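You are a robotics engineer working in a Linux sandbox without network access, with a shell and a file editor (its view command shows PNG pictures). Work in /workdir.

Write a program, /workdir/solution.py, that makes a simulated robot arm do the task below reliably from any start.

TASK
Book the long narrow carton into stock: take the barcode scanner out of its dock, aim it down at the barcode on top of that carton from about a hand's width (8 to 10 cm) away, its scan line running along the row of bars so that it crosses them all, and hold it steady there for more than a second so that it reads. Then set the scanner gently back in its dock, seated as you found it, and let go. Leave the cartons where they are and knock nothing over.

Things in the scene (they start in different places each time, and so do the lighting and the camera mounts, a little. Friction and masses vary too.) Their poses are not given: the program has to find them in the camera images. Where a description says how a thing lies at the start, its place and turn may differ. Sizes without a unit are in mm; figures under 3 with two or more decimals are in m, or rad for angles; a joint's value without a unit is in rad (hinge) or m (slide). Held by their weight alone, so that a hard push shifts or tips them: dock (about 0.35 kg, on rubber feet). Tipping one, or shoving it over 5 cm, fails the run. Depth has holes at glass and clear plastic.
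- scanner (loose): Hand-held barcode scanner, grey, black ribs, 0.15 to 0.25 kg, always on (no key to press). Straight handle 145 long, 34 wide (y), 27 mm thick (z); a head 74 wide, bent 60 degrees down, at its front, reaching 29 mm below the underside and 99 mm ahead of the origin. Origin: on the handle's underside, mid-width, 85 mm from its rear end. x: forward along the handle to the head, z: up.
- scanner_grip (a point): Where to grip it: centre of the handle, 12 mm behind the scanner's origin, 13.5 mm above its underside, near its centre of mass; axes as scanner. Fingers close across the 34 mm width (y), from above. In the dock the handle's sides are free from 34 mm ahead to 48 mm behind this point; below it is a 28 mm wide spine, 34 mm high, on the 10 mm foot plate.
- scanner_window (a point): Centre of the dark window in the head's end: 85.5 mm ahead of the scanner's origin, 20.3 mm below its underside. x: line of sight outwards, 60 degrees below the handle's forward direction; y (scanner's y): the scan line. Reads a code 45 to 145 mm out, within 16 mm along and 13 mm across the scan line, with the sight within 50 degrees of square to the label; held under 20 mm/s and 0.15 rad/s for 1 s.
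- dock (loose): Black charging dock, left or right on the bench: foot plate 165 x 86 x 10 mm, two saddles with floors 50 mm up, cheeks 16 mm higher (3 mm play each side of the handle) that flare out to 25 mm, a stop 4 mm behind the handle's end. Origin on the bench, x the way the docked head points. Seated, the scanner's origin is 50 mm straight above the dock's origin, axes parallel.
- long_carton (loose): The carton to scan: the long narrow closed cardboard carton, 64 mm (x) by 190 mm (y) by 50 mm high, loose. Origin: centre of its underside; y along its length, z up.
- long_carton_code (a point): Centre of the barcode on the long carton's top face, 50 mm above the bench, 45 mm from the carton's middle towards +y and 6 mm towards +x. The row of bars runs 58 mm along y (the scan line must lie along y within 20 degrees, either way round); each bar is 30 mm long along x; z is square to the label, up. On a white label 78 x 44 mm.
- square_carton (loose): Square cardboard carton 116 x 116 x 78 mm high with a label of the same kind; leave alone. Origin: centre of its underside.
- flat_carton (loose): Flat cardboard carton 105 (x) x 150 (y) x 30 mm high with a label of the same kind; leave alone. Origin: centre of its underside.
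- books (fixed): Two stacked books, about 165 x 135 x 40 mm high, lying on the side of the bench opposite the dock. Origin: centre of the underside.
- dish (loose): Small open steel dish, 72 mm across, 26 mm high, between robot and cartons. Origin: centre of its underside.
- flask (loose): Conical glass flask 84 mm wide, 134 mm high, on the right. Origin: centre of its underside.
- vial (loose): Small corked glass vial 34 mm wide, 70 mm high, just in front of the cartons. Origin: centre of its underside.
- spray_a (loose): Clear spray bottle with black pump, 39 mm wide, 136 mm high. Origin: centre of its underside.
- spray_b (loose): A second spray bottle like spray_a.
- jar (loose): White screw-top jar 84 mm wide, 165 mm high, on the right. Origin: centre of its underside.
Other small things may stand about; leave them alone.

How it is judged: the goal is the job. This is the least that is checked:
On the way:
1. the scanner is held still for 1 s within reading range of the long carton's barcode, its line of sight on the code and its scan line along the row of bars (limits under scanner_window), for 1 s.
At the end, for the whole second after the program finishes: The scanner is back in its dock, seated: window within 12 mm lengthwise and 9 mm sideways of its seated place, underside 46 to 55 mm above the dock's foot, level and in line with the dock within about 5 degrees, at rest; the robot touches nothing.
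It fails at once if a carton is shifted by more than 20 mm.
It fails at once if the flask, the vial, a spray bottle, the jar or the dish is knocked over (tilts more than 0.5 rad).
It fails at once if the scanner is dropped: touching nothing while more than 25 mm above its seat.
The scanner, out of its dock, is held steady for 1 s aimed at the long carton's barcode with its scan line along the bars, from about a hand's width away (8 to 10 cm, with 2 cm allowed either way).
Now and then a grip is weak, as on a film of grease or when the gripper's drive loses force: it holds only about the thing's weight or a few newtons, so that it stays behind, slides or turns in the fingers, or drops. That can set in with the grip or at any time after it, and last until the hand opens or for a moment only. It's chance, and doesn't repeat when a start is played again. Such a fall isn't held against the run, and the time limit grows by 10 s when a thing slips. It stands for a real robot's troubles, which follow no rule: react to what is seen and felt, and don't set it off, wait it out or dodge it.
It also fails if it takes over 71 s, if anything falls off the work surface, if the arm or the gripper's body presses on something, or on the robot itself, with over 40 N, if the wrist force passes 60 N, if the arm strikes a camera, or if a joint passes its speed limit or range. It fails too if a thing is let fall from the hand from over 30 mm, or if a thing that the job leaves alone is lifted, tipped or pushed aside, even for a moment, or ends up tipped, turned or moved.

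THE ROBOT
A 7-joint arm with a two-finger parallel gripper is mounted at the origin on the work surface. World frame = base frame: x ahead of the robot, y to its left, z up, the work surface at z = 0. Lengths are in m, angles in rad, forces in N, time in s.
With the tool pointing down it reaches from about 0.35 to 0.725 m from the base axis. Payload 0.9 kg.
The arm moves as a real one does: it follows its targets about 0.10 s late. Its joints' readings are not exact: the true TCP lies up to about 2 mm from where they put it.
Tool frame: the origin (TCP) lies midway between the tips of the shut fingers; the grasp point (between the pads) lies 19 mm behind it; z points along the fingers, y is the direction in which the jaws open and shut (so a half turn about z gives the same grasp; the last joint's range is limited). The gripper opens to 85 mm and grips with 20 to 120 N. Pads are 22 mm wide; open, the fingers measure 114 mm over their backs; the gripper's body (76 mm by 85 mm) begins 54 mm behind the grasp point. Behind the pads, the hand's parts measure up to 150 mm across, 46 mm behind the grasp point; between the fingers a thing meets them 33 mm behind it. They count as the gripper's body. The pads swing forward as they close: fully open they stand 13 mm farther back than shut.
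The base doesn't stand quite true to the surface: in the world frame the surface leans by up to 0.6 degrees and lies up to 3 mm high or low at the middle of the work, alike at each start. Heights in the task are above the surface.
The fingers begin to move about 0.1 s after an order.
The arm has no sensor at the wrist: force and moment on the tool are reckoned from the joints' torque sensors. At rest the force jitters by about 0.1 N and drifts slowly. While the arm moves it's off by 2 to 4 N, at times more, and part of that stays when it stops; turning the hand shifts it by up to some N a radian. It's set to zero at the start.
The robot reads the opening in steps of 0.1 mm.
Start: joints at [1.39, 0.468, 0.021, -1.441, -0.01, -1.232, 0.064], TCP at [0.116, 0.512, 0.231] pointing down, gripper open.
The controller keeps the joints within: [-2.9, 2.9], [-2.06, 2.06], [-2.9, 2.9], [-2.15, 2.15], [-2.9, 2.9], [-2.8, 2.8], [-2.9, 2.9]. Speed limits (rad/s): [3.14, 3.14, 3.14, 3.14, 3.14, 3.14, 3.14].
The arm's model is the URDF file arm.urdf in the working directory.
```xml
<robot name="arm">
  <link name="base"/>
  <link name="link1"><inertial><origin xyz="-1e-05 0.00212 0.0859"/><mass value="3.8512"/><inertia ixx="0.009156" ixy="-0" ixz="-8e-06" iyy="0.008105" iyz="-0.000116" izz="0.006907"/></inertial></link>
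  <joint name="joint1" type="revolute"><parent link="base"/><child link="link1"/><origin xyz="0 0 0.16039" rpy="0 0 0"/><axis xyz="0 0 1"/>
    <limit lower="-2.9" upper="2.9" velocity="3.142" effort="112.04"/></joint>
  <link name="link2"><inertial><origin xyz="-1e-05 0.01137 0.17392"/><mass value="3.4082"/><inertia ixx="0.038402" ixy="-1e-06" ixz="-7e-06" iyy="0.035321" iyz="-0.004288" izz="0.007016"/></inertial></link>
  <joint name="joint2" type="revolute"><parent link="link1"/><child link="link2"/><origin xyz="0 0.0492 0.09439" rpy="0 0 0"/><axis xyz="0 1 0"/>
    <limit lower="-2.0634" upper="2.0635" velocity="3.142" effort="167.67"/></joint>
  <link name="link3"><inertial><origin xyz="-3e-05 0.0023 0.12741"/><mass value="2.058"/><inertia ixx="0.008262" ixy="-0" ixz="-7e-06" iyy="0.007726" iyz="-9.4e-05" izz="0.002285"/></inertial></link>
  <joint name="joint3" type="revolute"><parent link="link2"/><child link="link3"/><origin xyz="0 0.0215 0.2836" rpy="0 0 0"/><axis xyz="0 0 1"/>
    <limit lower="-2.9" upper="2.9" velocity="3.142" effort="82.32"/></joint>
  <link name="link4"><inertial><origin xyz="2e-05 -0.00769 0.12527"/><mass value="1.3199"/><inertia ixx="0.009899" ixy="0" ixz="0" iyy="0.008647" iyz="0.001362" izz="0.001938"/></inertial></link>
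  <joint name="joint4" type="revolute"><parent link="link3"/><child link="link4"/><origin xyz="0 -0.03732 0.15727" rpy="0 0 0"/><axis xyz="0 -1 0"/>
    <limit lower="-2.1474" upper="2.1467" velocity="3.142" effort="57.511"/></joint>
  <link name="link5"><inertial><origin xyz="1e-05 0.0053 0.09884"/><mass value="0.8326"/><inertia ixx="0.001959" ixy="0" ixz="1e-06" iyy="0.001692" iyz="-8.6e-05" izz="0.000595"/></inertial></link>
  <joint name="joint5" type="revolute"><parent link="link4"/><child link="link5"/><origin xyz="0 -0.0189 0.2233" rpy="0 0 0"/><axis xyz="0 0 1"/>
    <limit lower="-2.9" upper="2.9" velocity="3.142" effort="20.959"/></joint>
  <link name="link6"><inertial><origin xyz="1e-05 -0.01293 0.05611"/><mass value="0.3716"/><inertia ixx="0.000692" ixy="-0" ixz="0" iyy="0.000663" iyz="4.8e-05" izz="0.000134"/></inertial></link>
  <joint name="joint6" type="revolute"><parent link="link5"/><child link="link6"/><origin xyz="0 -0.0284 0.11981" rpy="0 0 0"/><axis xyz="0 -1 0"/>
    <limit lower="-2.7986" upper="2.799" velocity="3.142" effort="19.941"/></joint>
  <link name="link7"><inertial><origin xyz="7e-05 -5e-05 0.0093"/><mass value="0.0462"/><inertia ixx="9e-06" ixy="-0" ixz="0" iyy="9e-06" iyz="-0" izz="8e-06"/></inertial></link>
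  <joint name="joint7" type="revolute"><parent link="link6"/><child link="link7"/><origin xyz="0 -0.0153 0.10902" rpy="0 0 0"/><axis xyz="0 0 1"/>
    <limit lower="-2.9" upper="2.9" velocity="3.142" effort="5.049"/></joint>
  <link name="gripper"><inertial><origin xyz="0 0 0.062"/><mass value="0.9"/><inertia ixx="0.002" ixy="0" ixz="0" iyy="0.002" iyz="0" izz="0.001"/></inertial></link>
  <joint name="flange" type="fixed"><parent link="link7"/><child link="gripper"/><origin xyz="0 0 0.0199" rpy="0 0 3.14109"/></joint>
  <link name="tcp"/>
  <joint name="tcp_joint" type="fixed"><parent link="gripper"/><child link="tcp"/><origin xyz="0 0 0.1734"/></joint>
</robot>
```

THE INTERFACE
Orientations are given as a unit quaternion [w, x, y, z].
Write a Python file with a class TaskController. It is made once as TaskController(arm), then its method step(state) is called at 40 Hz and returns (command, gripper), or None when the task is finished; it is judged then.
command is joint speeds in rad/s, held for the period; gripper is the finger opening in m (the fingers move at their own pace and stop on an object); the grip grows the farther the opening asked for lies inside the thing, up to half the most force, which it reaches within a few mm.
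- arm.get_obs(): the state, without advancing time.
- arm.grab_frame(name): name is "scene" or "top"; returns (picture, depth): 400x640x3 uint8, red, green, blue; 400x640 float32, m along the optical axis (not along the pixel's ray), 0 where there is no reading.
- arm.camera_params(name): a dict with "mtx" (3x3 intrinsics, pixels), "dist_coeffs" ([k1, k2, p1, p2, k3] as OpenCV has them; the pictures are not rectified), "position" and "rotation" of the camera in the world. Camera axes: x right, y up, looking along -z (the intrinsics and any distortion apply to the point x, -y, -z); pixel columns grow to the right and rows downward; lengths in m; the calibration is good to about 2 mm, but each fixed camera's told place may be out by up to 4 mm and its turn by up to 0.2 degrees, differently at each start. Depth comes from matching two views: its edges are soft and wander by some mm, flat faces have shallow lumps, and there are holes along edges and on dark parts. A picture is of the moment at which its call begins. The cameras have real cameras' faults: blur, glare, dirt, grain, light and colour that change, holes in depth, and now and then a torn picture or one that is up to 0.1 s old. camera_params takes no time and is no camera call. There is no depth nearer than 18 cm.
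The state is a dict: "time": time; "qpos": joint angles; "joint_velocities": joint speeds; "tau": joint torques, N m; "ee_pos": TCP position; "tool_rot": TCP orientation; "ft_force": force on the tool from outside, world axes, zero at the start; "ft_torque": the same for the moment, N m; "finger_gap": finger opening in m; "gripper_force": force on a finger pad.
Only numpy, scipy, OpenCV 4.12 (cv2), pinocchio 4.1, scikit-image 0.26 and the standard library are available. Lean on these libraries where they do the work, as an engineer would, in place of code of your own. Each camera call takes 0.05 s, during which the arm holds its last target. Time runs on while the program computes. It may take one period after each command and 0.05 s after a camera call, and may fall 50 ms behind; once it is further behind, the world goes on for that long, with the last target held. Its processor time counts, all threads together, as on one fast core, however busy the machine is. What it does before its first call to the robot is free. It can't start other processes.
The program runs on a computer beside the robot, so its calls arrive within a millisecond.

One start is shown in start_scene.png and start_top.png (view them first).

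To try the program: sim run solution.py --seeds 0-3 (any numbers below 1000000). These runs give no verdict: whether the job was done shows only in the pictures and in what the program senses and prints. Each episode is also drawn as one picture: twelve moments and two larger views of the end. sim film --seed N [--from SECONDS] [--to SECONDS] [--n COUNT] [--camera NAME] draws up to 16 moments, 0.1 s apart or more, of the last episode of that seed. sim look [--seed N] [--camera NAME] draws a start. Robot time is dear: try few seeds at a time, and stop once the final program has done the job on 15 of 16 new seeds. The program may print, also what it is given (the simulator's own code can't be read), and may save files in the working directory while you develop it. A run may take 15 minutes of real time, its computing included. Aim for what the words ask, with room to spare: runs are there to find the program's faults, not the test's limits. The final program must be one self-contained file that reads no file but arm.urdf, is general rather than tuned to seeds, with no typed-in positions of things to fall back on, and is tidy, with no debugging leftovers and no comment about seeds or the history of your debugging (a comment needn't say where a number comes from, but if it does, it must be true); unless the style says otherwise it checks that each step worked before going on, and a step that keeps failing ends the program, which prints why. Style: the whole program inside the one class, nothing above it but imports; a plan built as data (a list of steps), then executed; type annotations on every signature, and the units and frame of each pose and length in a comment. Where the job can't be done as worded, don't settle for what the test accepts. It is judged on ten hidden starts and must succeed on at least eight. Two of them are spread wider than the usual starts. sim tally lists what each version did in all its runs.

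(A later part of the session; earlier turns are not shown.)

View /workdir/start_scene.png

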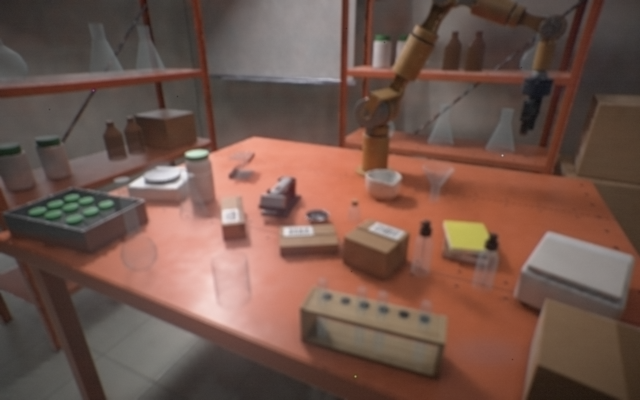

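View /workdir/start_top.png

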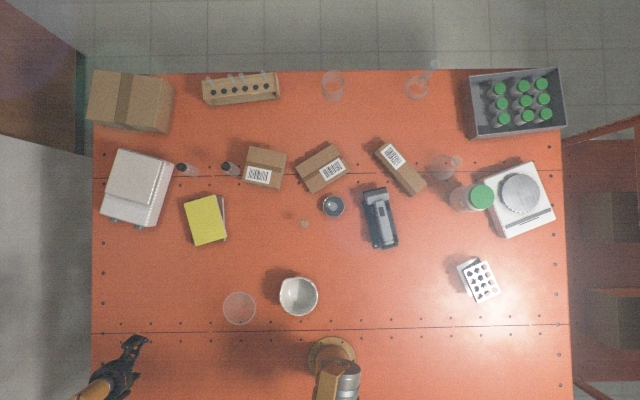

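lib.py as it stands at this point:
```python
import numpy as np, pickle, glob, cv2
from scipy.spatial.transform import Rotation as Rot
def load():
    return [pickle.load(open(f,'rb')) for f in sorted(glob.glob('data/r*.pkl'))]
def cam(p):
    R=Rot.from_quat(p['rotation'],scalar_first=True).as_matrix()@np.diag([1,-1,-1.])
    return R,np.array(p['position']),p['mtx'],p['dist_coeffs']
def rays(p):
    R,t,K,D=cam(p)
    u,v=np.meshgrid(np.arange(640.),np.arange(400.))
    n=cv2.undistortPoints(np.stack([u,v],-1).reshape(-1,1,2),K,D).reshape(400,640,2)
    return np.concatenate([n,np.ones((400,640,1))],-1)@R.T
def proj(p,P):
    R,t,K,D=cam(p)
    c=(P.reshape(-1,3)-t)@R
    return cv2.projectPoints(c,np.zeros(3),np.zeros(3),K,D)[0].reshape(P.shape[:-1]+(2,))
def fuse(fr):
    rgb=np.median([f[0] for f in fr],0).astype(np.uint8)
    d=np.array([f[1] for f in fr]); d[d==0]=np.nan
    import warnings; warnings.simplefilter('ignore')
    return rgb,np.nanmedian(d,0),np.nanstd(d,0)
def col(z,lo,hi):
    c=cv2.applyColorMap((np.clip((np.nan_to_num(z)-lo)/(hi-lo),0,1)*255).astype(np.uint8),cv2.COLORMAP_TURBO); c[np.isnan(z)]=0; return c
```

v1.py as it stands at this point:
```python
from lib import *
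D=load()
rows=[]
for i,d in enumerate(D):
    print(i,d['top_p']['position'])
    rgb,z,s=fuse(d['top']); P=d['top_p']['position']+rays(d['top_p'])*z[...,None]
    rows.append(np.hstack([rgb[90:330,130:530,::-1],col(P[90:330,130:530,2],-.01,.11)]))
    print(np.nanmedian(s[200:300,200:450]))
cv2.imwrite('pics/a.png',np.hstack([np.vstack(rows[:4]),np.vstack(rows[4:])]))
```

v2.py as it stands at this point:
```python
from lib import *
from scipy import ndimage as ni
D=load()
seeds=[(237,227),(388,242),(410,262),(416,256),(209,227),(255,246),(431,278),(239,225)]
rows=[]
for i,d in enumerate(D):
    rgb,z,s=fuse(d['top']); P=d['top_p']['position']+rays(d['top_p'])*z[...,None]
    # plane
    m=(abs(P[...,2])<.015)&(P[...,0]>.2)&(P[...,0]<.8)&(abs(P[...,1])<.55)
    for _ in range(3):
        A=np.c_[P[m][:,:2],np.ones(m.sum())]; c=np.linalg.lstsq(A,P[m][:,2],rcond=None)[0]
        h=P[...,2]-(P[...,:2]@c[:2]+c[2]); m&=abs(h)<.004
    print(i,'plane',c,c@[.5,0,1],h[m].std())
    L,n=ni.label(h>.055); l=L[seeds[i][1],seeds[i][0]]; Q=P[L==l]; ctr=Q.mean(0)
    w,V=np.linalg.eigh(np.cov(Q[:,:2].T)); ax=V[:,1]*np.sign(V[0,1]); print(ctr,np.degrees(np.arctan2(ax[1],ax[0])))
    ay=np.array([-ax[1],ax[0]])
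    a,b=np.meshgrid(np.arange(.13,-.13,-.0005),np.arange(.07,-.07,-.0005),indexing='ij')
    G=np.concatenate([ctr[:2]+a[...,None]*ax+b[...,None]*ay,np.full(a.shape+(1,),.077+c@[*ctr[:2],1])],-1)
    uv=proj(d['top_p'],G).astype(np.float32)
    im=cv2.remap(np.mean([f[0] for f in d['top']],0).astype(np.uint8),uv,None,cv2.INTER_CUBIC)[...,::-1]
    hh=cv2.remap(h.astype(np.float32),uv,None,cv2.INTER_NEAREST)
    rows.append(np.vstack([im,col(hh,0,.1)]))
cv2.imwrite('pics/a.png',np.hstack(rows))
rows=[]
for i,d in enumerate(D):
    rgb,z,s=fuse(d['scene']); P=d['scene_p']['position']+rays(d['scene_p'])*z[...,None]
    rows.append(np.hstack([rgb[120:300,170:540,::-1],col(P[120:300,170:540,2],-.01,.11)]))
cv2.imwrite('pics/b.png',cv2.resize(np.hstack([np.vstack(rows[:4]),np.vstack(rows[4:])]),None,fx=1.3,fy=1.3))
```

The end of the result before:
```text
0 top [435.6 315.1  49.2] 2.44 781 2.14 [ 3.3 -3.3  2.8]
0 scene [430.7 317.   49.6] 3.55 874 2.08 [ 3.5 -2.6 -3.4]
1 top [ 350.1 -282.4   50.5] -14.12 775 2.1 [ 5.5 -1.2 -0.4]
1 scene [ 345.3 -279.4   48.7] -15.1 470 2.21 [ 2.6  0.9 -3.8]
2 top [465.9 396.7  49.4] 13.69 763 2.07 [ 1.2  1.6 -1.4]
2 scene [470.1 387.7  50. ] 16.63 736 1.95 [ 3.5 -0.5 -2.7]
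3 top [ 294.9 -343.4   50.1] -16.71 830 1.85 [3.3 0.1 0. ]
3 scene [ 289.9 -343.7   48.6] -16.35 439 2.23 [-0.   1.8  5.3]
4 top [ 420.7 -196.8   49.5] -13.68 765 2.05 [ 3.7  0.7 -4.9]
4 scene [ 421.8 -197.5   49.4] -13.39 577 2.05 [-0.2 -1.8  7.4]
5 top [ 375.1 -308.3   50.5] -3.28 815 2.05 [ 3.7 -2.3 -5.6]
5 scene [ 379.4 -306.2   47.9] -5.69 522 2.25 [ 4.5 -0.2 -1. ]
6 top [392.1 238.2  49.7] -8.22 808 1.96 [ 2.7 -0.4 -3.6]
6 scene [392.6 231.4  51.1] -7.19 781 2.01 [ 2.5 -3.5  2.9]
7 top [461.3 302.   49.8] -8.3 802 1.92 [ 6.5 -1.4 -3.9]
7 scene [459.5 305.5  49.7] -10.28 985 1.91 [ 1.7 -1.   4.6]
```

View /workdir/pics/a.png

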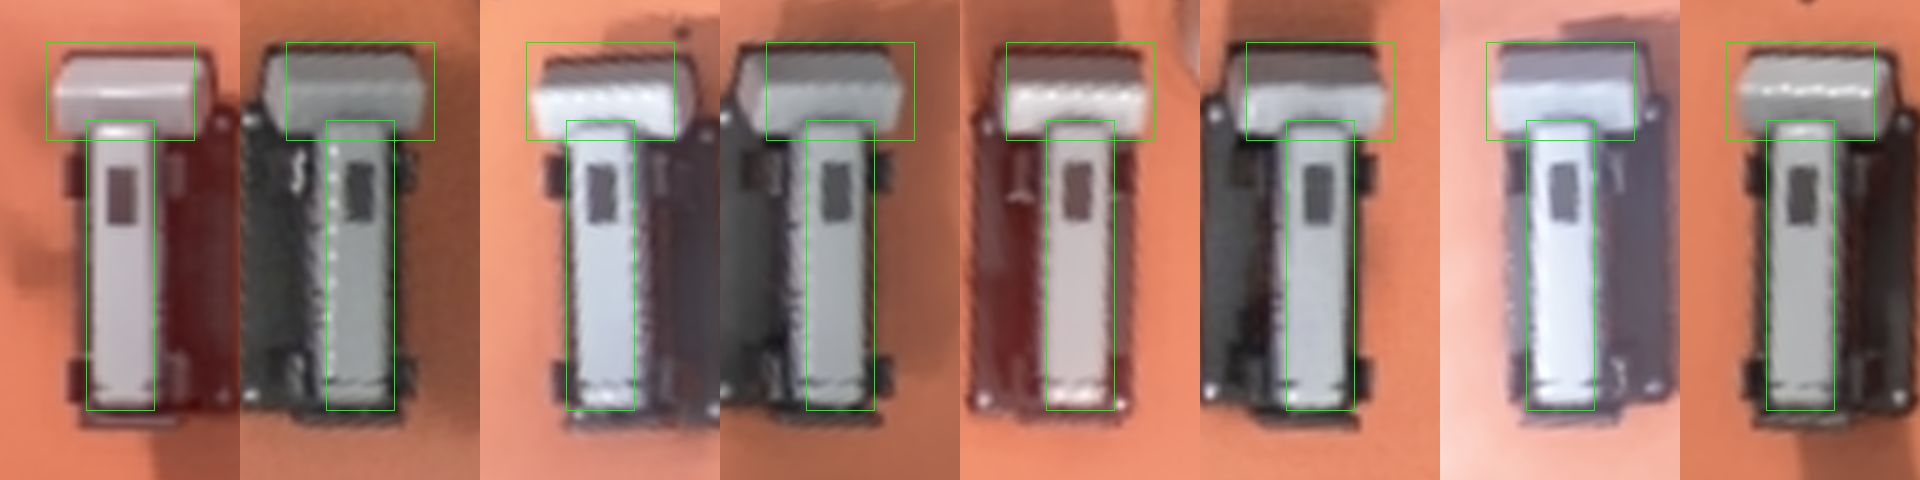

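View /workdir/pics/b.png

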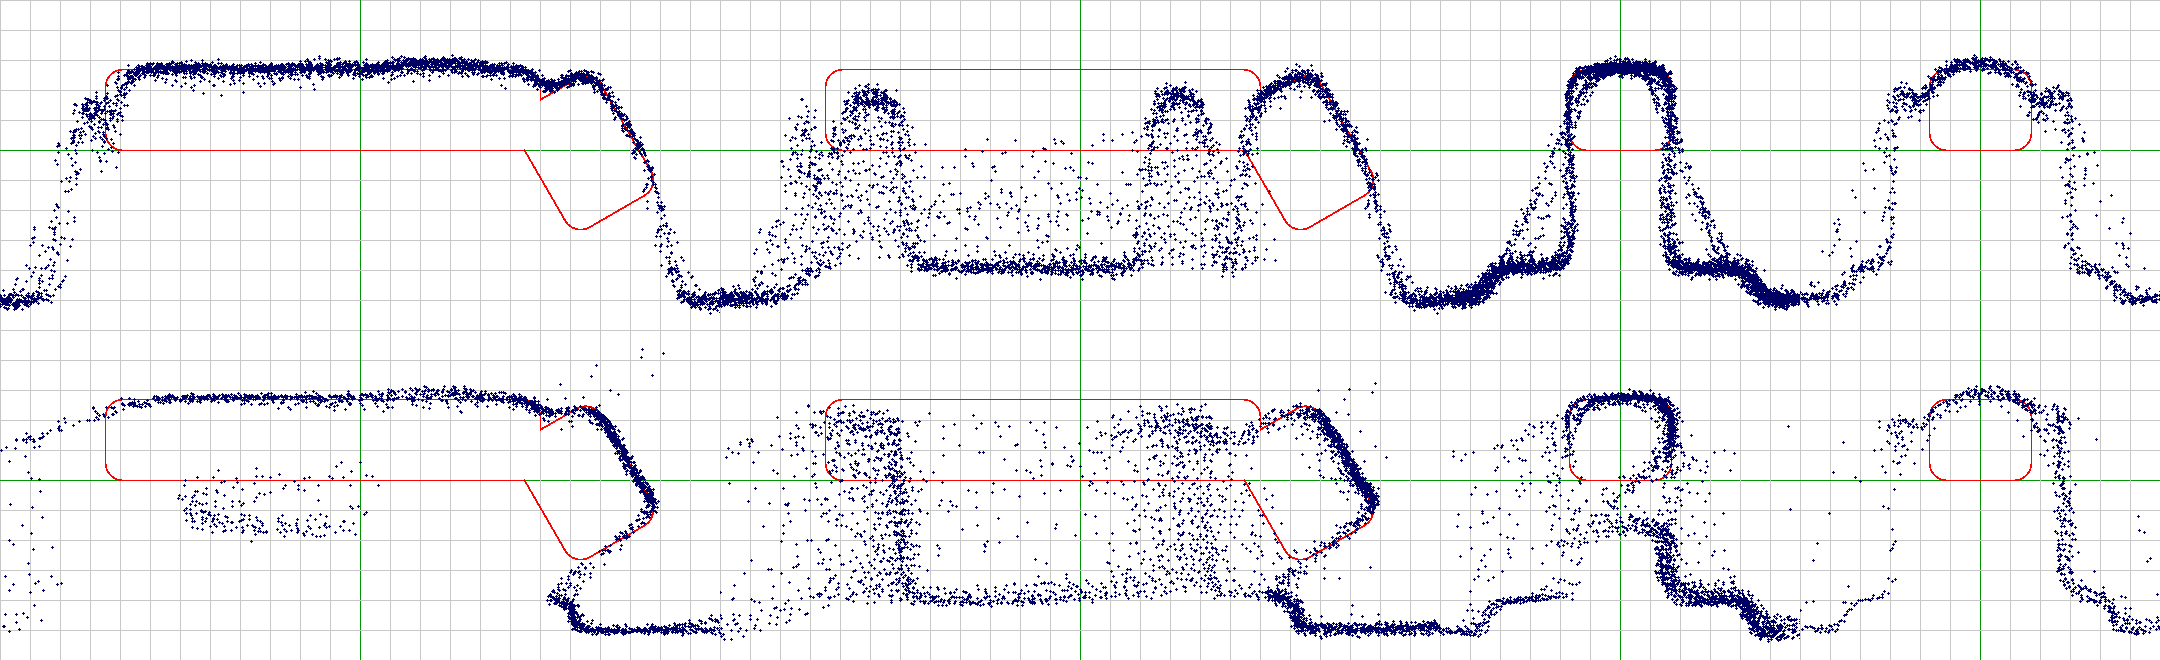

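```bash
cd /workdir; cat > solution.py <<'E'
import itertools
from typing import Any, Callable, Generator, NamedTuple, Optional, Sequence

import cv2
import numpy as np
import pinocchio as pin
from scipy import ndimage
from scipy.optimize import least_squares
from scipy.spatial.transform import Rotation


class TaskController:
    """Takes the scanner from its dock, reads the long carton's barcode and docks it again.

    Units are m, rad, N and s. A pose is a 4x4 matrix, in the world frame unless its comment
    names another. A route is an (n, 7) array of joint angles.
    """

    Motion = Generator[np.ndarray, None, Any]  # yields joint speeds (rad/s), one per period

    class Step(NamedTuple):
        name: str
        action: Callable[[], Any]  # makes a Motion, which raises Failure if its check fails
        fallback: str              # the step to go back to after a failure

    class Failure(Exception):
        """A step did not work."""

    class Lost(Failure):
        """The scanner is no longer in the hand."""

    class Box(NamedTuple):
        centre: tuple[float, float, float]  # m, in its thing's frame
        size: tuple[float, float, float]    # m, along the box's own axes
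        pitch: float = 0.0                  # rad, about the thing's y
        radius: float = 0.002               # m, rounding of the edges

    class View(NamedTuple):
        picture: np.ndarray  # (400, 640, 3) red, green, blue
        depth: np.ndarray    # (400, 640) m along the optical axis, NaN at holes
        points: np.ndarray   # (400, 640, 3) m, world frame, NaN at holes

    # Shapes: m, each in its own thing's frame.
    SCANNER = (Box((-0.0125, 0.0, 0.0135), (0.145, 0.034, 0.027), 0.0, 0.006),
               Box((0.0743, 0.0, -0.0008), (0.045, 0.074, 0.033), np.pi / 3, 0.006))
    DOCK = (Box((-0.014, 0.0, 0.005), (0.165, 0.086, 0.010)),
            Box((-0.019, 0.0, 0.027), (0.082, 0.028, 0.034)),
            Box((-0.092, 0.0, 0.038), (0.006, 0.048, 0.058)),
            Box((-0.070, 0.0, 0.030), (0.020, 0.056, 0.040)),
            Box((0.032, 0.0, 0.030), (0.020, 0.056, 0.040)),
            Box((-0.070, 0.0245, 0.061), (0.020, 0.008, 0.024)),
            Box((-0.070, -0.0245, 0.061), (0.020, 0.008, 0.024)),
            Box((0.032, 0.0245, 0.061), (0.020, 0.008, 0.024)),
            Box((0.032, -0.0245, 0.061), (0.020, 0.008, 0.024)))
    CARTON = (Box((0.0, 0.0, 0.025), (0.064, 0.190, 0.050)),)
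    HAND = (Box((0.0, 0.0, -0.024), (0.024, 0.080, 0.044)),   # tool frame: fingers
            Box((0.0, 0.0, -0.066), (0.040, 0.140, 0.040)),   # linkage
            Box((0.0, 0.0, -0.135), (0.080, 0.088, 0.124)))   # body

    GRIP = np.array([-0.012, 0.0, 0.0135])     # m, scanner frame
    WINDOW = np.array([0.0855, 0.0, -0.0203])  # m, scanner frame
    SIGHT_DIP = np.pi / 3                      # rad, line of sight below the scanner's x
    CODE = np.array([0.006, 0.045, 0.050])     # m, carton frame
    LABEL = (0.044, 0.078)                     # m, along the carton's x and y
    SEAT_HEIGHT = 0.050                        # m, scanner's origin above the dock's
    HANDLE_WIDTH = 0.034                       # m, along the scanner's y
    PAD_SETBACK = 0.019                        # m, grasp point behind the TCP along the tool's z
    READ_RANGE = 0.090                         # m, window to code along the line of sight
    READ_TIME = 1.8                            # s

    OPEN_GAP = 0.058     # m, between the pads, to pass over the handle
    SHUT_GAP = 0.020     # m, between the pads, asked for while gripping
    HOVER = 0.085        # m, straight lift along world z that frees the scanner of the dock
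    MARGIN = 0.020       # m, kept between what moves and what stands on the bench
    TALLEST = 0.200      # m, world z above which a point is taken for the robot
    GLASS_HEIGHT = 0.140  # m, world z of the tallest glass, which gives no depth

    MAP_CORNER = np.array([0.0, -0.8])  # m, world x and y of the first cell of a bench map
    MAP_CELL = 0.004                    # m
    MAP_SHAPE = (250, 400)

    CAMERAS = ("top", "scene")
    PERIOD = 0.025  # s
    JOINT_LIMITS = np.array([2.9, 2.06, 2.9, 2.15, 2.9, 2.8, 2.9])  # rad, either way
    MAX_TRIES = 3

    # ------------------------------------------------------------------ plan

    def __init__(self, arm: Any) -> None:
        self.arm = arm
        self.model = pin.buildModelFromUrdf("arm.urdf")
        self.data = self.model.createData()
        self.tcp = self.model.getFrameId("tcp")
        self.hand_skin = self._skin(self.HAND)        # m, tool frame
        self.scanner_skin = self._skin(self.SCANNER)  # m, scanner frame

        self.state = arm.get_obs()
        self.home = np.array(self.state["qpos"])  # rad; the arm hides nothing from here
        self.joints = self.home.copy()            # rad, the target last sent
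        self.opening = self.OPEN_GAP              # m, between the pads
        self.lenses = {name: arm.camera_params(name) for name in self.CAMERAS}
        self.rays = {name: self._rays(name) for name in self.CAMERAS}  # world, per m of depth
        self.skews = {name: np.zeros((4, 3)) for name in self.CAMERAS}

        self.first_views: dict[str, TaskController.View] = {}
        self.bench = np.zeros(3)                   # world z (m) of the bench = bench @ (x, y, 1)
        self.obstacles = np.zeros(self.MAP_SHAPE)  # m, world z of what stands on each map cell
        self.code = np.eye(4)                      # barcode's pose: y along the row of bars, z up
        self.dock = np.eye(4)                      # dock's pose
        self.scanner = np.eye(4)                   # scanner's pose while it lies free
        self.grasp: Optional[np.ndarray] = None    # scanner's pose in the tool frame while held
        self.undocking: Optional[tuple[np.ndarray, np.ndarray]] = None
        self.code_read = False

        self.plan = [
            self.Step("survey", self._survey, "survey"),
            self.Step("reach", self._reach, "find"),
            self.Step("grip", self._grip, "find"),
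            self.Step("lift", self._lift, "find"),
            self.Step("aim", self._aim, "aim"),
            self.Step("read", self._read, "aim"),
            self.Step("carry back", self._carry_back, "carry back"),
            self.Step("seat", self._seat, "carry back"),
            self.Step("find", self._find, "find"),
            self.Step("confirm", self._confirm, "reach"),
        ]
        self.runner = self._execute()

    def step(self, state: dict[str, Any]) -> Optional[tuple[np.ndarray, float]]:
        self.state = state
        speeds = next(self.runner, None)
        if speeds is None:
            return None
        self.joints = self.joints + speeds * self.PERIOD
        return speeds, self.opening

    def _execute(self) -> Motion:
        """Runs the plan, going back after a failure, until it ends or a step keeps failing."""
        names = [step.name for step in self.plan]
        failures = dict.fromkeys(names, 0)
        index = 0
        while index < len(self.plan):
            step = self.plan[index]
            try:
                yield from step.action()
                index += 1
            except self.Failure as failure:
                print(f"{self.state['time']:.1f} s: '{step.name}' failed: {failure}")
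                failures[step.name] += 1
                if failures[step.name] >= self.MAX_TRIES:
                    print(f"Giving up: '{step.name}' failed {self.MAX_TRIES} times.")
                    return
                index = names.index("find" if isinstance(failure, self.Lost) else step.fallback)
        print("Done: the barcode was scanned and the scanner is seated in its dock.")

    # ------------------------------------------------------------------ steps

    def _survey(self) -> Motion:
        """Finds the bench, the docked scanner, the barcode and the obstacles."""
        yield from self._wait(self.PERIOD)
        self.skews = {name: np.zeros((4, 3)) for name in self.CAMERAS}
        views = self._level(self._look(7))
        heights = self._height_map(views["top"])
        docked = self._docked_shape()
        dock = self._search(heights, docked, 2 * np.pi, "docked scanner")
        carton = self._search(heights, self.CARTON, np.pi, "long carton")
        views = self._register(views, [(docked, dock), (self.CARTON, carton)])
        cloud = self._cloud(views)
        self.dock = self._fit(cloud, docked, dock, "xyZ")
        self.scanner = self._seated()
        self.code = self._find_code(views["top"], self._fit(cloud, self.CARTON, carton, "xyZ"))
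        self.first_views = views
        self.obstacles = self._obstacle_map(views)

    def _reach(self) -> Motion:
        """Brings the open fingers down on either side of the handle."""
        self.opening = self.OPEN_GAP
        tool = self.scanner @ self._pose(self.GRIP) @ self._pose((0, 0, -self.PAD_SETBACK), roll=np.pi)
        yield from self._travel(self._raised(tool, self.HOVER))
        yield from self._slide(tool, 0.12)
        yield from self._wait(0.4)

    def _grip(self) -> Motion:
        for _ in range(200):
            self.opening -= 0.02 * self.PERIOD
            yield np.zeros(7)
            if self.opening < 0.03:
                break
        self.opening = self.SHUT_GAP
        yield from self._wait(0.5)
        tool = self._fk(self.joints)
        self.grasp = np.linalg.inv(tool) @ self.scanner
        self.pick = tool

    def _lift(self) -> Motion:
        yield from self._slide(self._raised(self.pick, self.HOVER), 0.10)
        yield from self._wait(0.4)
        self._look(3)

    def _aim(self) -> Motion:
        for tilt, turn in itertools.product(np.radians([30, 20, 10, 0]), (0.0, np.pi)):
            tool = self._reading_pose(tilt, turn) @ np.linalg.inv(self.grasp)
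            try:
                q = self._ik(tool, self._posture(tool))
            except self.Failure:
                continue
            if abs(q[6]) < 1.9:
                break
        print("tilt", tilt, q)
        yield from self._travel(tool)

    def _read(self) -> Motion:
        yield from self._wait(0.4)
        self._look(3)
        yield from self._wait(self.READ_TIME)

    def _carry_back(self) -> Motion:
        yield from self._travel(self._raised(self.pick, self.HOVER))
        yield from self._wait(0.4)
        self._look(3)

    def _seat(self) -> Motion:
        yield from self._slide(self._raised(self.pick, 0.03), 0.10)
        yield from self._slide(self._raised(self.pick, -0.001), 0.02)
        yield from self._wait(0.5)
        self.opening = self.OPEN_GAP
        self.grasp = None
        yield from self._wait(0.6)

    def _find(self) -> Motion:
        yield from self._slide(self._raised(self.pick, self.HOVER), 0.15)
        yield from self._travel(self._fk(self.home))
        yield from self._wait(0.4)
        self._look(5)

    def _confirm(self) -> Motion:
        yield from self._wait(0.1)

    # ------------------------------------------------------------------ geometry

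    @staticmethod
    def _pose(position: Sequence[float] = (0, 0, 0), roll: float = 0.0, pitch: float = 0.0,
              yaw: float = 0.0) -> np.ndarray:
        """Pose from a position (m) and turns (rad) about the parent frame's x, y and z."""
        pose = np.eye(4)
        pose[:3, :3] = pin.rpy.rpyToMatrix(float(roll), float(pitch), float(yaw))
        pose[:3, 3] = position
        return pose

    @classmethod
    def _raised(cls, pose: np.ndarray, height: float) -> np.ndarray:
        """The pose moved by height (m) along world z."""
        return cls._pose((0, 0, height)) @ pose

    @staticmethod
    def _outward(pose: np.ndarray, points: np.ndarray) -> np.ndarray:
        """Points (m) from the pose's own frame into its parent's."""
        return points @ pose[:3, :3].T + pose[:3, 3]

    @staticmethod
    def _inward(pose: np.ndarray, points: np.ndarray) -> np.ndarray:
        """Points (m) from the pose's parent frame into its own."""
        return (points - pose[:3, 3]) @ pose[:3, :3]

    @classmethod
    def _distance(cls, shape: Sequence[Box], points: np.ndarray) -> np.ndarray:
        """Signed distance (m) from the shape's surface to points (m) in the shape's frame."""
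        nearest = np.full(points.shape[:-1], np.inf)
        for box in shape:
            local = cls._inward(cls._pose(box.centre, pitch=box.pitch), points)
            over = np.abs(local) - np.array(box.size) / 2 + box.radius
            distance = np.linalg.norm(np.maximum(over, 0), axis=-1) + np.minimum(over.max(-1), 0)
            nearest = np.minimum(nearest, distance - box.radius)
        return nearest

    @classmethod
    def _skin(cls, shape: Sequence[Box], spacing: float = 0.012) -> np.ndarray:
        """Points (m, the shape's frame) at most spacing (m) apart on the shape's boxes."""
        parts = []
        for box in shape:
            axes = [np.linspace(-1, 1, int(np.ceil(side / spacing)) + 1) for side in box.size]
            grid = np.stack(np.meshgrid(*axes), -1).reshape(-1, 3)
            faces = grid[np.abs(grid).max(1) == 1] * box.size / 2
            parts.append(cls._outward(cls._pose(box.centre, pitch=box.pitch), faces))
        return np.vstack(parts)

    def _docked_shape(self) -> tuple[Box, ...]:
        """The dock with the scanner seated in it, in the dock's frame."""
        return self.DOCK + tuple(box._replace(centre=np.add(box.centre, (0, 0, self.SEAT_HEIGHT)))
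                                 for box in self.SCANNER)

    def _seated(self) -> np.ndarray:
        """The scanner's pose when seated."""
        return self.dock @ self._pose((0, 0, self.SEAT_HEIGHT))

    def _reading_pose(self, tilt: float, turn: float) -> np.ndarray:
        """The scanner's pose for reading, nose down by tilt and turned about the code's z (rad)."""
        sight = self._pose(self.WINDOW, pitch=self.SIGHT_DIP) @ self._pose((self.READ_RANGE, 0, 0))
        return self.code @ self._pose(pitch=self.SIGHT_DIP + tilt, yaw=turn) @ np.linalg.inv(sight)

    # ------------------------------------------------------------------ cameras

    def _camera_axes(self, name: str) -> np.ndarray:
        """Rotation from the camera's OpenCV frame to the world."""
        turn = Rotation.from_quat(np.roll(self.lenses[name]["rotation"], -1))
        return turn.as_matrix() @ np.diag([1.0, -1.0, -1.0])

    def _rays(self, name: str) -> np.ndarray:
        lens = self.lenses[name]
        pixels = np.stack(np.meshgrid(np.arange(640.0), np.arange(400.0)), -1)
        flat = cv2.undistortPoints(pixels.reshape(-1, 1, 2), lens["mtx"], lens["dist_coeffs"])
        rays = np.dstack([flat.reshape(400, 640, 2), np.ones((400, 640))])
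        return rays @ self._camera_axes(name).T

    def _project(self, name: str, points: np.ndarray) -> tuple[np.ndarray, np.ndarray]:
        """Pixels (column, row) and depths (m) at which a camera sees points (m, world)."""
        lens, skew = self.lenses[name], self.skews[name]
        told = points - points @ skew[:3] - skew[3]
        local = (told - lens["position"]) @ self._camera_axes(name)
        pixels, _ = cv2.projectPoints(local.reshape(-1, 3), np.zeros(3), np.zeros(3),
                                      lens["mtx"], lens["dist_coeffs"])
        return pixels.reshape(*points.shape[:-1], 2).astype(np.float32), local[..., 2]

    def _view(self, name: str, picture: np.ndarray, depth: np.ndarray) -> View:
        told = self.lenses[name]["position"] + self.rays[name] * depth[..., None]
        return self.View(picture, depth, told + told @ self.skews[name][:3] + self.skews[name][3])

    def _look(self, count: int) -> dict[str, View]:
        """Each camera's median of an odd count of frames, which sheds grain and torn frames."""
        views = {}
        for name in self.CAMERAS:
            pictures, depths = zip(*(self.arm.grab_frame(name) for _ in range(count)))
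            depth = np.sort(depths, axis=0)[count // 2]
            picture = np.sort(pictures, axis=0)[count // 2]
            views[name] = self._view(name, picture, np.where(depth > 0, depth, np.nan))
        return views

    def _level(self, views: dict[str, View]) -> dict[str, View]:
        """Fits the bench's plane in each view and brings both views onto the mean plane."""
        planes = {}
        for name, view in views.items():
            points = view.points[::3, ::3].reshape(-1, 3)
            points = points[(points[:, 0] > 0.15) & (np.hypot(*points[:, :2].T) < 0.85)]
            basis = np.c_[points[:, :2], np.ones(len(points))]
            plane = np.zeros(3)
            for band in (0.020, 0.008, 0.004, 0.003):  # m, either side of the plane
                flat = np.abs(points[:, 2] - basis @ plane) < band
                if flat.sum() < 500:
                    raise self.Failure(f"the {name} camera does not show the bench")
                plane = np.linalg.lstsq(basis[flat], points[flat, 2], rcond=None)[0]
            planes[name] = plane
        self.bench = np.mean(list(planes.values()), axis=0)
        for name, plane in planes.items():
            self.skews[name][[0, 1, 3], 2] = self.bench - plane
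        return {name: self._view(name, view.picture, view.depth) for name, view in views.items()}

    def _register(self, views: dict[str, View],
                  things: Sequence[tuple[Sequence[Box], np.ndarray]]) -> dict[str, View]:
        """Shifts the views half way towards each other, going by things (shape, pose) both see."""
        top, scene = (self._cloud({name: views[name]}) for name in self.CAMERAS)
        shifts = []
        for shape, rough in things:
            pose = self._fit(top, shape, rough, "xyZ")
            shifts.append((self._fit(scene, shape, pose, "xy") - pose)[:3, 3])
        print("shifts", np.round(np.array(shifts) * 1000, 1).tolist())
        self.skews["top"][3] += np.mean(shifts, axis=0) / 2
        self.skews["scene"][3] -= np.mean(shifts, axis=0) / 2
        return {name: self._view(name, view.picture, view.depth) for name, view in views.items()}

    def _above_bench(self, points: np.ndarray) -> np.ndarray:
        """Height (m) of points (m, world) above the bench."""
        return points[..., 2] - points[..., :2] @ self.bench[:2] - self.bench[2]

    def _cloud(self, views: dict[str, View]) -> np.ndarray:
        """Points (m, world) off the bench, without those smeared across a jump in depth."""
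        parts = []
        for view in views.values():
            step = np.hypot(*np.gradient(view.depth))  # m per pixel
            parts.append(view.points[(step < 0.014) & (self._above_bench(view.points) > 0.006)])
        return np.vstack(parts)

    # ------------------------------------------------------------------ finding things

    def _cells(self, points: np.ndarray) -> tuple[np.ndarray, np.ndarray]:
        """Map cells under points (m, world); the border cells take what lies beyond."""
        cells = np.rint((points[..., :2] - self.MAP_CORNER) / self.MAP_CELL).astype(int)
        cells = np.clip(cells, 0, np.subtract(self.MAP_SHAPE, 1))
        return cells[..., 0], cells[..., 1]

    def _height_map(self, view: View) -> np.ndarray:
        """Height (m) above the bench per map cell; unseen cells count as bare."""
        points = view.points[np.isfinite(view.depth)]
        heights = np.zeros(self.MAP_SHAPE, np.float32)
        np.maximum.at(heights, self._cells(points), self._above_bench(points).astype(np.float32))
        return ndimage.grey_closing(heights, size=2)

    def _obstacle_map(self, views: dict[str, View]) -> np.ndarray:
        """World z (m) of what stands on each map cell, with glass wherever it could be."""
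        top = views["top"]
        robot = ndimage.binary_dilation(top.points[..., 2] > self.TALLEST, iterations=5)
        solid = top.points[np.isfinite(top.depth) & ~robot]
        rays = self.rays["top"][ndimage.binary_opening(np.isnan(top.depth) & ~robot)]
        eye = np.asarray(self.lenses["top"]["position"])
        levels = np.arange(0.02, self.GLASS_HEIGHT + 0.001, 0.01)  # m, world z
        glass = (eye + rays * ((levels[:, None] - eye[2]) / rays[:, 2])[..., None]).reshape(-1, 3)
        if len(glass):
            pixels, depths = self._project("scene", glass)
            columns, rows = np.clip(np.rint(pixels).astype(int), 0, (639, 399)).T
            glass = glass[~(views["scene"].depth[rows, columns] > depths + 0.02)] + (0, 0, 0.005)
        points = np.vstack([solid, glass])
        heights = np.zeros(self.MAP_SHAPE)
        np.maximum.at(heights, self._cells(points), points[:, 2])
        return ndimage.grey_closing(heights, size=2)

    def _search(self, heights: np.ndarray, shape: Sequence[Box], span: float,
                label: str) -> np.ndarray:
        """Rough pose of a shape standing on the bench, tried at every yaw up to span (rad)."""
        half = 32  # cells
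        skin = self._skin(shape, self.MAP_CELL / 2)
        cells = np.rint(skin[:, :2] / self.MAP_CELL * 0.98).astype(int) + half
        relief = np.zeros((2 * half + 1,) * 2, np.float32)  # m, heights of the shape at zero yaw
        np.maximum.at(relief, tuple(cells.T), skin[:, 2].astype(np.float32))
        weight = ndimage.binary_dilation(relief > 0.02, iterations=4).astype(np.float32)
        heights = np.minimum(heights, relief.max() + 0.03)
        best = (np.inf, np.eye(4))
        for yaw in np.arange(0, span, np.radians(6)):
            turn = cv2.getRotationMatrix2D((half, half), np.degrees(yaw), 1.0)
            template, mask = (cv2.warpAffine(image, turn, relief.shape) for image in (relief, weight))
            errors = cv2.matchTemplate(heights, template, cv2.TM_SQDIFF, mask=mask) / mask.sum()
            error, _, (column, row), _ = cv2.minMaxLoc(errors)
            if error < best[0]:
                x, y = self.MAP_CORNER + (np.array([row, column]) + half) * self.MAP_CELL
                best = (error, self._pose((x, y, self.bench @ (x, y, 1)), yaw=yaw))
        print(label, np.sqrt(best[0]))
        if np.sqrt(best[0]) > 0.02:
            raise self.Failure(f"nothing on the bench looks like the {label}")
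        return best[1]

    def _fit(self, cloud: np.ndarray, shape: Sequence[Box], pose: np.ndarray, free: str,
             bands: Sequence[float] = (0.012, 0.006)) -> np.ndarray:
        """Refines a shape's pose against the points (m, world) within each band (m) of it in turn.

        free names the axes of the shape's frame that it may slide along (xyz) and turn about (XYZ).
        """
        axes = ["xyzXYZ".index(letter) for letter in free]
        scale = np.array([1, 1, 1, 10, 10, 10]) * 0.001  # m or rad per unit of the search

        def change(values: np.ndarray) -> np.ndarray:
            full = np.zeros(6)
            full[axes] = values * scale[axes]
            return self._pose(full[:3], *full[3:])

        cloud = cloud[np.linalg.norm(cloud - pose[:3, 3], axis=1) < 0.16]
        for band in bands:
            local = self._inward(pose, cloud)
            local = local[np.abs(self._distance(shape, local)) < band]
            if len(local) < 20:
                break
            local = local[::len(local) // 1200 + 1]
            result = least_squares(
                lambda values: np.r_[self._distance(shape, self._inward(change(values), local)) * 1000,
                                     values * 0.1],
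                np.zeros(len(axes)), loss="cauchy", f_scale=band * 300, ftol=1e-4, max_nfev=15)
            pose = pose @ change(result.x)
        return pose

    def _find_code(self, view: View, carton: np.ndarray) -> np.ndarray:
        """The barcode's pose: centre of the colourless label at one end of the brown carton."""
        half = 70  # samples, 1 mm apart
        offsets = np.arange(-half, half + 1) * 0.001  # m, carton frame
        grid = np.stack(np.meshgrid(offsets, offsets, [0.0], indexing="ij"), -1)[:, :, 0]
        inner = np.rint(np.multiply(self.LABEL, 1000)).astype(int) | 1
        outer = inner + 10
        found = []
        for turn in (0.0, np.pi):
            nominal = carton @ self._pose(yaw=turn) @ self._pose(self.CODE)
            pixels, _ = self._project("top", self._outward(nominal, grid))
            patch = cv2.remap(view.picture, pixels, None, cv2.INTER_LINEAR).astype(float)
            warmth = (patch[..., 0] - patch[..., 2]) / cv2.GaussianBlur(patch[..., 0] + 1, (0, 0), 3)
            contrast = ndimage.uniform_filter(warmth, outer) - ndimage.uniform_filter(warmth, inner)
            near = contrast[half - 8:half + 9, half - 8:half + 9]
            shift = (np.array(np.unravel_index(near.argmax(), near.shape)) - 8) * 0.001
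            pallor = -ndimage.uniform_filter(warmth, inner)[half, half]
            found.append((pallor, near.max(), shift, nominal @ self._pose((*shift, 0))))
        found.sort(key=lambda item: -item[0])
        print("label", [(round(f[0], 3), round(f[1], 3), f[2]) for f in found])
        if found[0][0] - found[1][0] < 0.03:
            raise self.Failure("cannot tell which end of the long carton has the label")
        return found[0][3]

    # ------------------------------------------------------------------ moving

    def _fk(self, joints: np.ndarray) -> np.ndarray:
        """The tool's pose."""
        pin.framesForwardKinematics(self.model, self.data, joints)
        return self.data.oMf[self.tcp].homogeneous.copy()

    def _posture(self, tool: np.ndarray) -> np.ndarray:
        """Elbow-up joint angles from which to seek a tool pose."""
        bearing = np.arctan2(tool[1, 3], tool[0, 3])
        twist = bearing - np.arctan2(tool[0, 1], -tool[1, 1]) * 1.0
        return np.r_[bearing, self.home[1], 0.0, self.home[3], 0.0, self.home[5],
                     (twist + np.pi) % (2 * np.pi) - np.pi]

    def _ik(self, tool: np.ndarray, joints: np.ndarray) -> np.ndarray:
        """Joint angles near the given ones for a tool pose; joint 3 keeps its angle."""
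        joints = joints.copy()
        moving = [0, 1, 3, 4, 5, 6]
        for _ in range(40):
            now = self._fk(joints)
            error = np.r_[tool[:3, 3] - now[:3, 3], pin.log3(tool[:3, :3] @ now[:3, :3].T)]
            if np.linalg.norm(error) < 1e-5:
                if np.all(np.abs(joints) < self.JOINT_LIMITS - 0.05) and joints[3] < -0.35:
                    return joints
                break
            jacobian = pin.computeFrameJacobian(self.model, self.data, joints, self.tcp,
                                                pin.LOCAL_WORLD_ALIGNED)[:, moving]
            change = np.linalg.solve(jacobian.T @ jacobian + 1e-5 * np.eye(6), jacobian.T @ error)
            joints[moving] += change / max(1.0, np.abs(change).max() / 0.3)
        raise self.Failure("the pose is out of reach")

    def _line(self, joints: np.ndarray, tool: np.ndarray) -> np.ndarray:
        """Route along a straight line to a tool pose."""
        start = self._fk(joints)
        shift, turn = tool[:3, 3] - start[:3, 3], pin.log3(tool[:3, :3] @ start[:3, :3].T)
        route = [joints]
        count = int(np.linalg.norm(shift) / 0.005 + np.linalg.norm(turn) / 0.05) + 2
        for share in np.linspace(0, 1, count)[1:]:
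            pose = self._pose(start[:3, 3] + share * shift)
            pose[:3, :3] = pin.exp3(share * turn) @ start[:3, :3]
            route.append(self._ik(pose, route[-1]))
        return np.array(route)

    def _follow(self, route: np.ndarray, duration: float) -> Motion:
        """Runs along a route from rest to rest in duration (s)."""
        count = int(np.ceil(duration / self.PERIOD))
        for time in np.arange(1, count + 1) / count:
            place = (10 * time ** 3 - 15 * time ** 4 + 6 * time ** 5) * (len(route) - 1)
            target = np.array([np.interp(place, np.arange(len(route)), angles) for angles in route.T])
            yield (target - self.joints) / self.PERIOD

    def _wait(self, duration: float) -> Motion:
        for _ in range(round(duration / self.PERIOD)):
            yield np.zeros(7)

    def _slide(self, tool: np.ndarray, speed: float) -> Motion:
        """Moves the tool straight to a pose at a mean speed (m/s) of no more than that given."""
        length = np.linalg.norm((tool - self._fk(self.joints))[:3, 3])
        yield from self._follow(self._line(self.joints, tool), 0.3 + length / speed)

    def _travel(self, tool: np.ndarray) -> Motion:
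        start = self._fk(self.joints)
        yield from self._slide(self._raised(start, max(0.0, 0.23 - start[2, 3])), 0.15)
        above = self._ik(self._raised(tool, max(0.0, 0.23 - tool[2, 3])), self._posture(tool))
        yield from self._follow(np.array([self.joints, above]), 0.8 + np.abs(above - self.joints).max() / 1.0)
        yield from self._slide(tool, 0.15)
E
cat > off.py <<'E'
from lib import *
import time, importlib, solution
class Fake:
    def __init__(s,d): s.d=d; s.i={'top':0,'scene':0}
    def get_obs(s): return s.d['state']
    def camera_params(s,n): return s.d[n+'_p']
    def grab_frame(s,n):
        s.i[n]+=1; return s.d[n][s.i[n]%len(s.d[n])]
if __name__=='__main__':
  cv2.setNumThreads(1); ims=[];maps=[]
  for d in load():
    c=solution.TaskController(Fake(d)); t=time.process_time()
    for _ in c._survey(): pass
    print('t',time.process_time()-t, c.dock[:3,3], np.degrees(np.arctan2(c.dock[1,0],c.dock[0,0])), c.code[:3,3],'\n')
    col_=[]
    for T,z in ((c.scanner,.027),(c.code,0)):
        a,b=np.meshgrid(np.arange(.12,-.12,-.0005),np.arange(.06,-.06,-.0005),indexing='ij')
        im=cv2.remap(c.first_views['top'].picture,c._project('top',c._outward(T,np.stack([a,b,0*a+z],-1)))[0],None,cv2.INTER_CUBIC)[...,::-1].copy()
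        if z: cv2.rectangle(im,(120-34,240-120),(120+34,240+170),(0,255,0))
        else: cv2.rectangle(im,(120-78,240-44),(120+78,240+44),(0,255,0)); im=im[140:340]
        col_.append(im)
    ims.append(np.vstack(col_)); maps.append(col(c.obstacles[::-1,::-1],0,.17))
  cv2.imwrite('pics/a.png',np.hstack(ims)); cv2.imwrite('pics/b.png',np.vstack([np.hstack(maps[:4]),np.hstack(maps[4:8])]))
E
OMP_NUM_THREADS=1 python off.py
```

View /workdir/pics/a.png

View /workdir/pics/b.png

```text
docked scanner 0.01614191660878523
long carton 0.008514218430900236
shifts [[-4.2, 1.1, 0.0], [-4.4, 4.0, 0.0]]
label [(np.float64(-0.064), np.float64(0.069), array([0.004, 0.001])), (np.float64(-0.428), np.float64(0.015), array([0.   , 0.008]))]
t 1.732324737 [4.33215486e-01 3.14561749e-01 1.76407134e-04] 3.3167548702227694 [ 0.53602727 -0.0754383   0.05187013] 

docked scanner 0.014313567143998382
long carton 0.008421830015154138
shifts [[-5.0, 1.8, 0.0], [-7.0, 7.7, 0.0]]
label [(np.float64(-0.056), np.float64(0.07), array([ 0.003, -0.002])), (np.float64(-0.375), np.float64(0.016), array([0.005, 0.008]))]
t 1.592080798 [ 0.34821063 -0.28033343 -0.00071224] -15.469779127239603 [0.50435247 0.15016977 0.05007484] 

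docked scanner 0.014512952954079625
long carton 0.010075587883285105
shifts [[5.7, -7.8, 0.0], [4.3, -6.4, 0.0]]
label [(np.float64(0.004), np.float64(0.066), array([ 0.003, -0.001])), (np.float64(-0.317), np.float64(0.014), array([0.008, 0.008]))]
t 1.2986415989999998 [ 0.46817719  0.39157222 -0.00066754] 15.784834726343878 [0.57462724 0.13160599 0.0494143 ] 

docked scanner 0.014105269610681061
long carton 0.007974757613337215
shifts [[-5.9, -0.8, 0.0], [-13.2, -2.8, 0.0]]
label [(np.float64(-0.04), np.float64(0.066), array([0.   , 0.001])), (np.float64(-0.372), np.float64(0.014), array([0.006, 0.008]))]
t 1.2406330719999996 [ 0.2928713  -0.34304804  0.00273855] -17.030048376486025 [ 0.55625115 -0.05756574  0.05346306] 

docked scanner 0.013798378025396142
long carton 0.009035424735764623
shifts [[1.5, -1.9, 0.0], [-0.1, 1.5, 0.0]]
label [(np.float64(-0.06), np.float64(0.063), array([-0.001, -0.001])), (np.float64(-0.398), np.float64(0.013), array([0.005, 0.008]))]
t 1.6199422439999989 [ 0.42160494 -0.19697981  0.00208158] -13.677310995758113 [ 0.65455435 -0.18332829  0.05244859] 

docked scanner 0.016304068772798143
long carton 0.010123019950224795
shifts [[3.4, 0.1, 0.0], [1.2, 1.7, 0.0]]
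label [(np.float64(-0.08), np.float64(0.061), array([0.002, 0.002])), (np.float64(-0.378), np.float64(0.011), array([0.008, 0.008]))]
t 1.4016331089999987 [ 0.377141   -0.3070674  -0.00141681] -5.072783691713865 [0.67214213 0.20497294 0.04929939] 

docked scanner 0.014163656048879106
long carton 0.008968747550965267
shifts [[1.4, -4.7, 0.0], [2.8, -3.4, 0.0]]
label [(np.float64(0.048), np.float64(0.064), array([0.003, 0.   ])), (np.float64(-0.277), np.float64(0.009), array([0.008, 0.008]))]
t 1.6557230690000004 [3.92560371e-01 2.33939596e-01 2.90359122e-04] -7.595887168059411 [ 0.6729731  -0.24571458  0.0516352 ] 

docked scanner 0.015756846136226375
long carton 0.009324383923145732
shifts [[-1.3, 4.7, 0.0], [-4.2, 9.0, 0.0]]
label [(np.float64(-0.047), np.float64(0.068), array([0.001, 0.   ])), (np.float64(-0.372), np.float64(0.015), array([0.004, 0.008]))]
t 1.4477062299999996 [0.4611807  0.30289687 0.00182186] -9.43149914210747 [0.62659716 0.04585678 0.05300936] 

/workdir/solution.py:408: RuntimeWarning: invalid value encountered in cast
  columns, rows = np.clip(np.rint(pixels).astype(int), 0, (639, 399)).T
```

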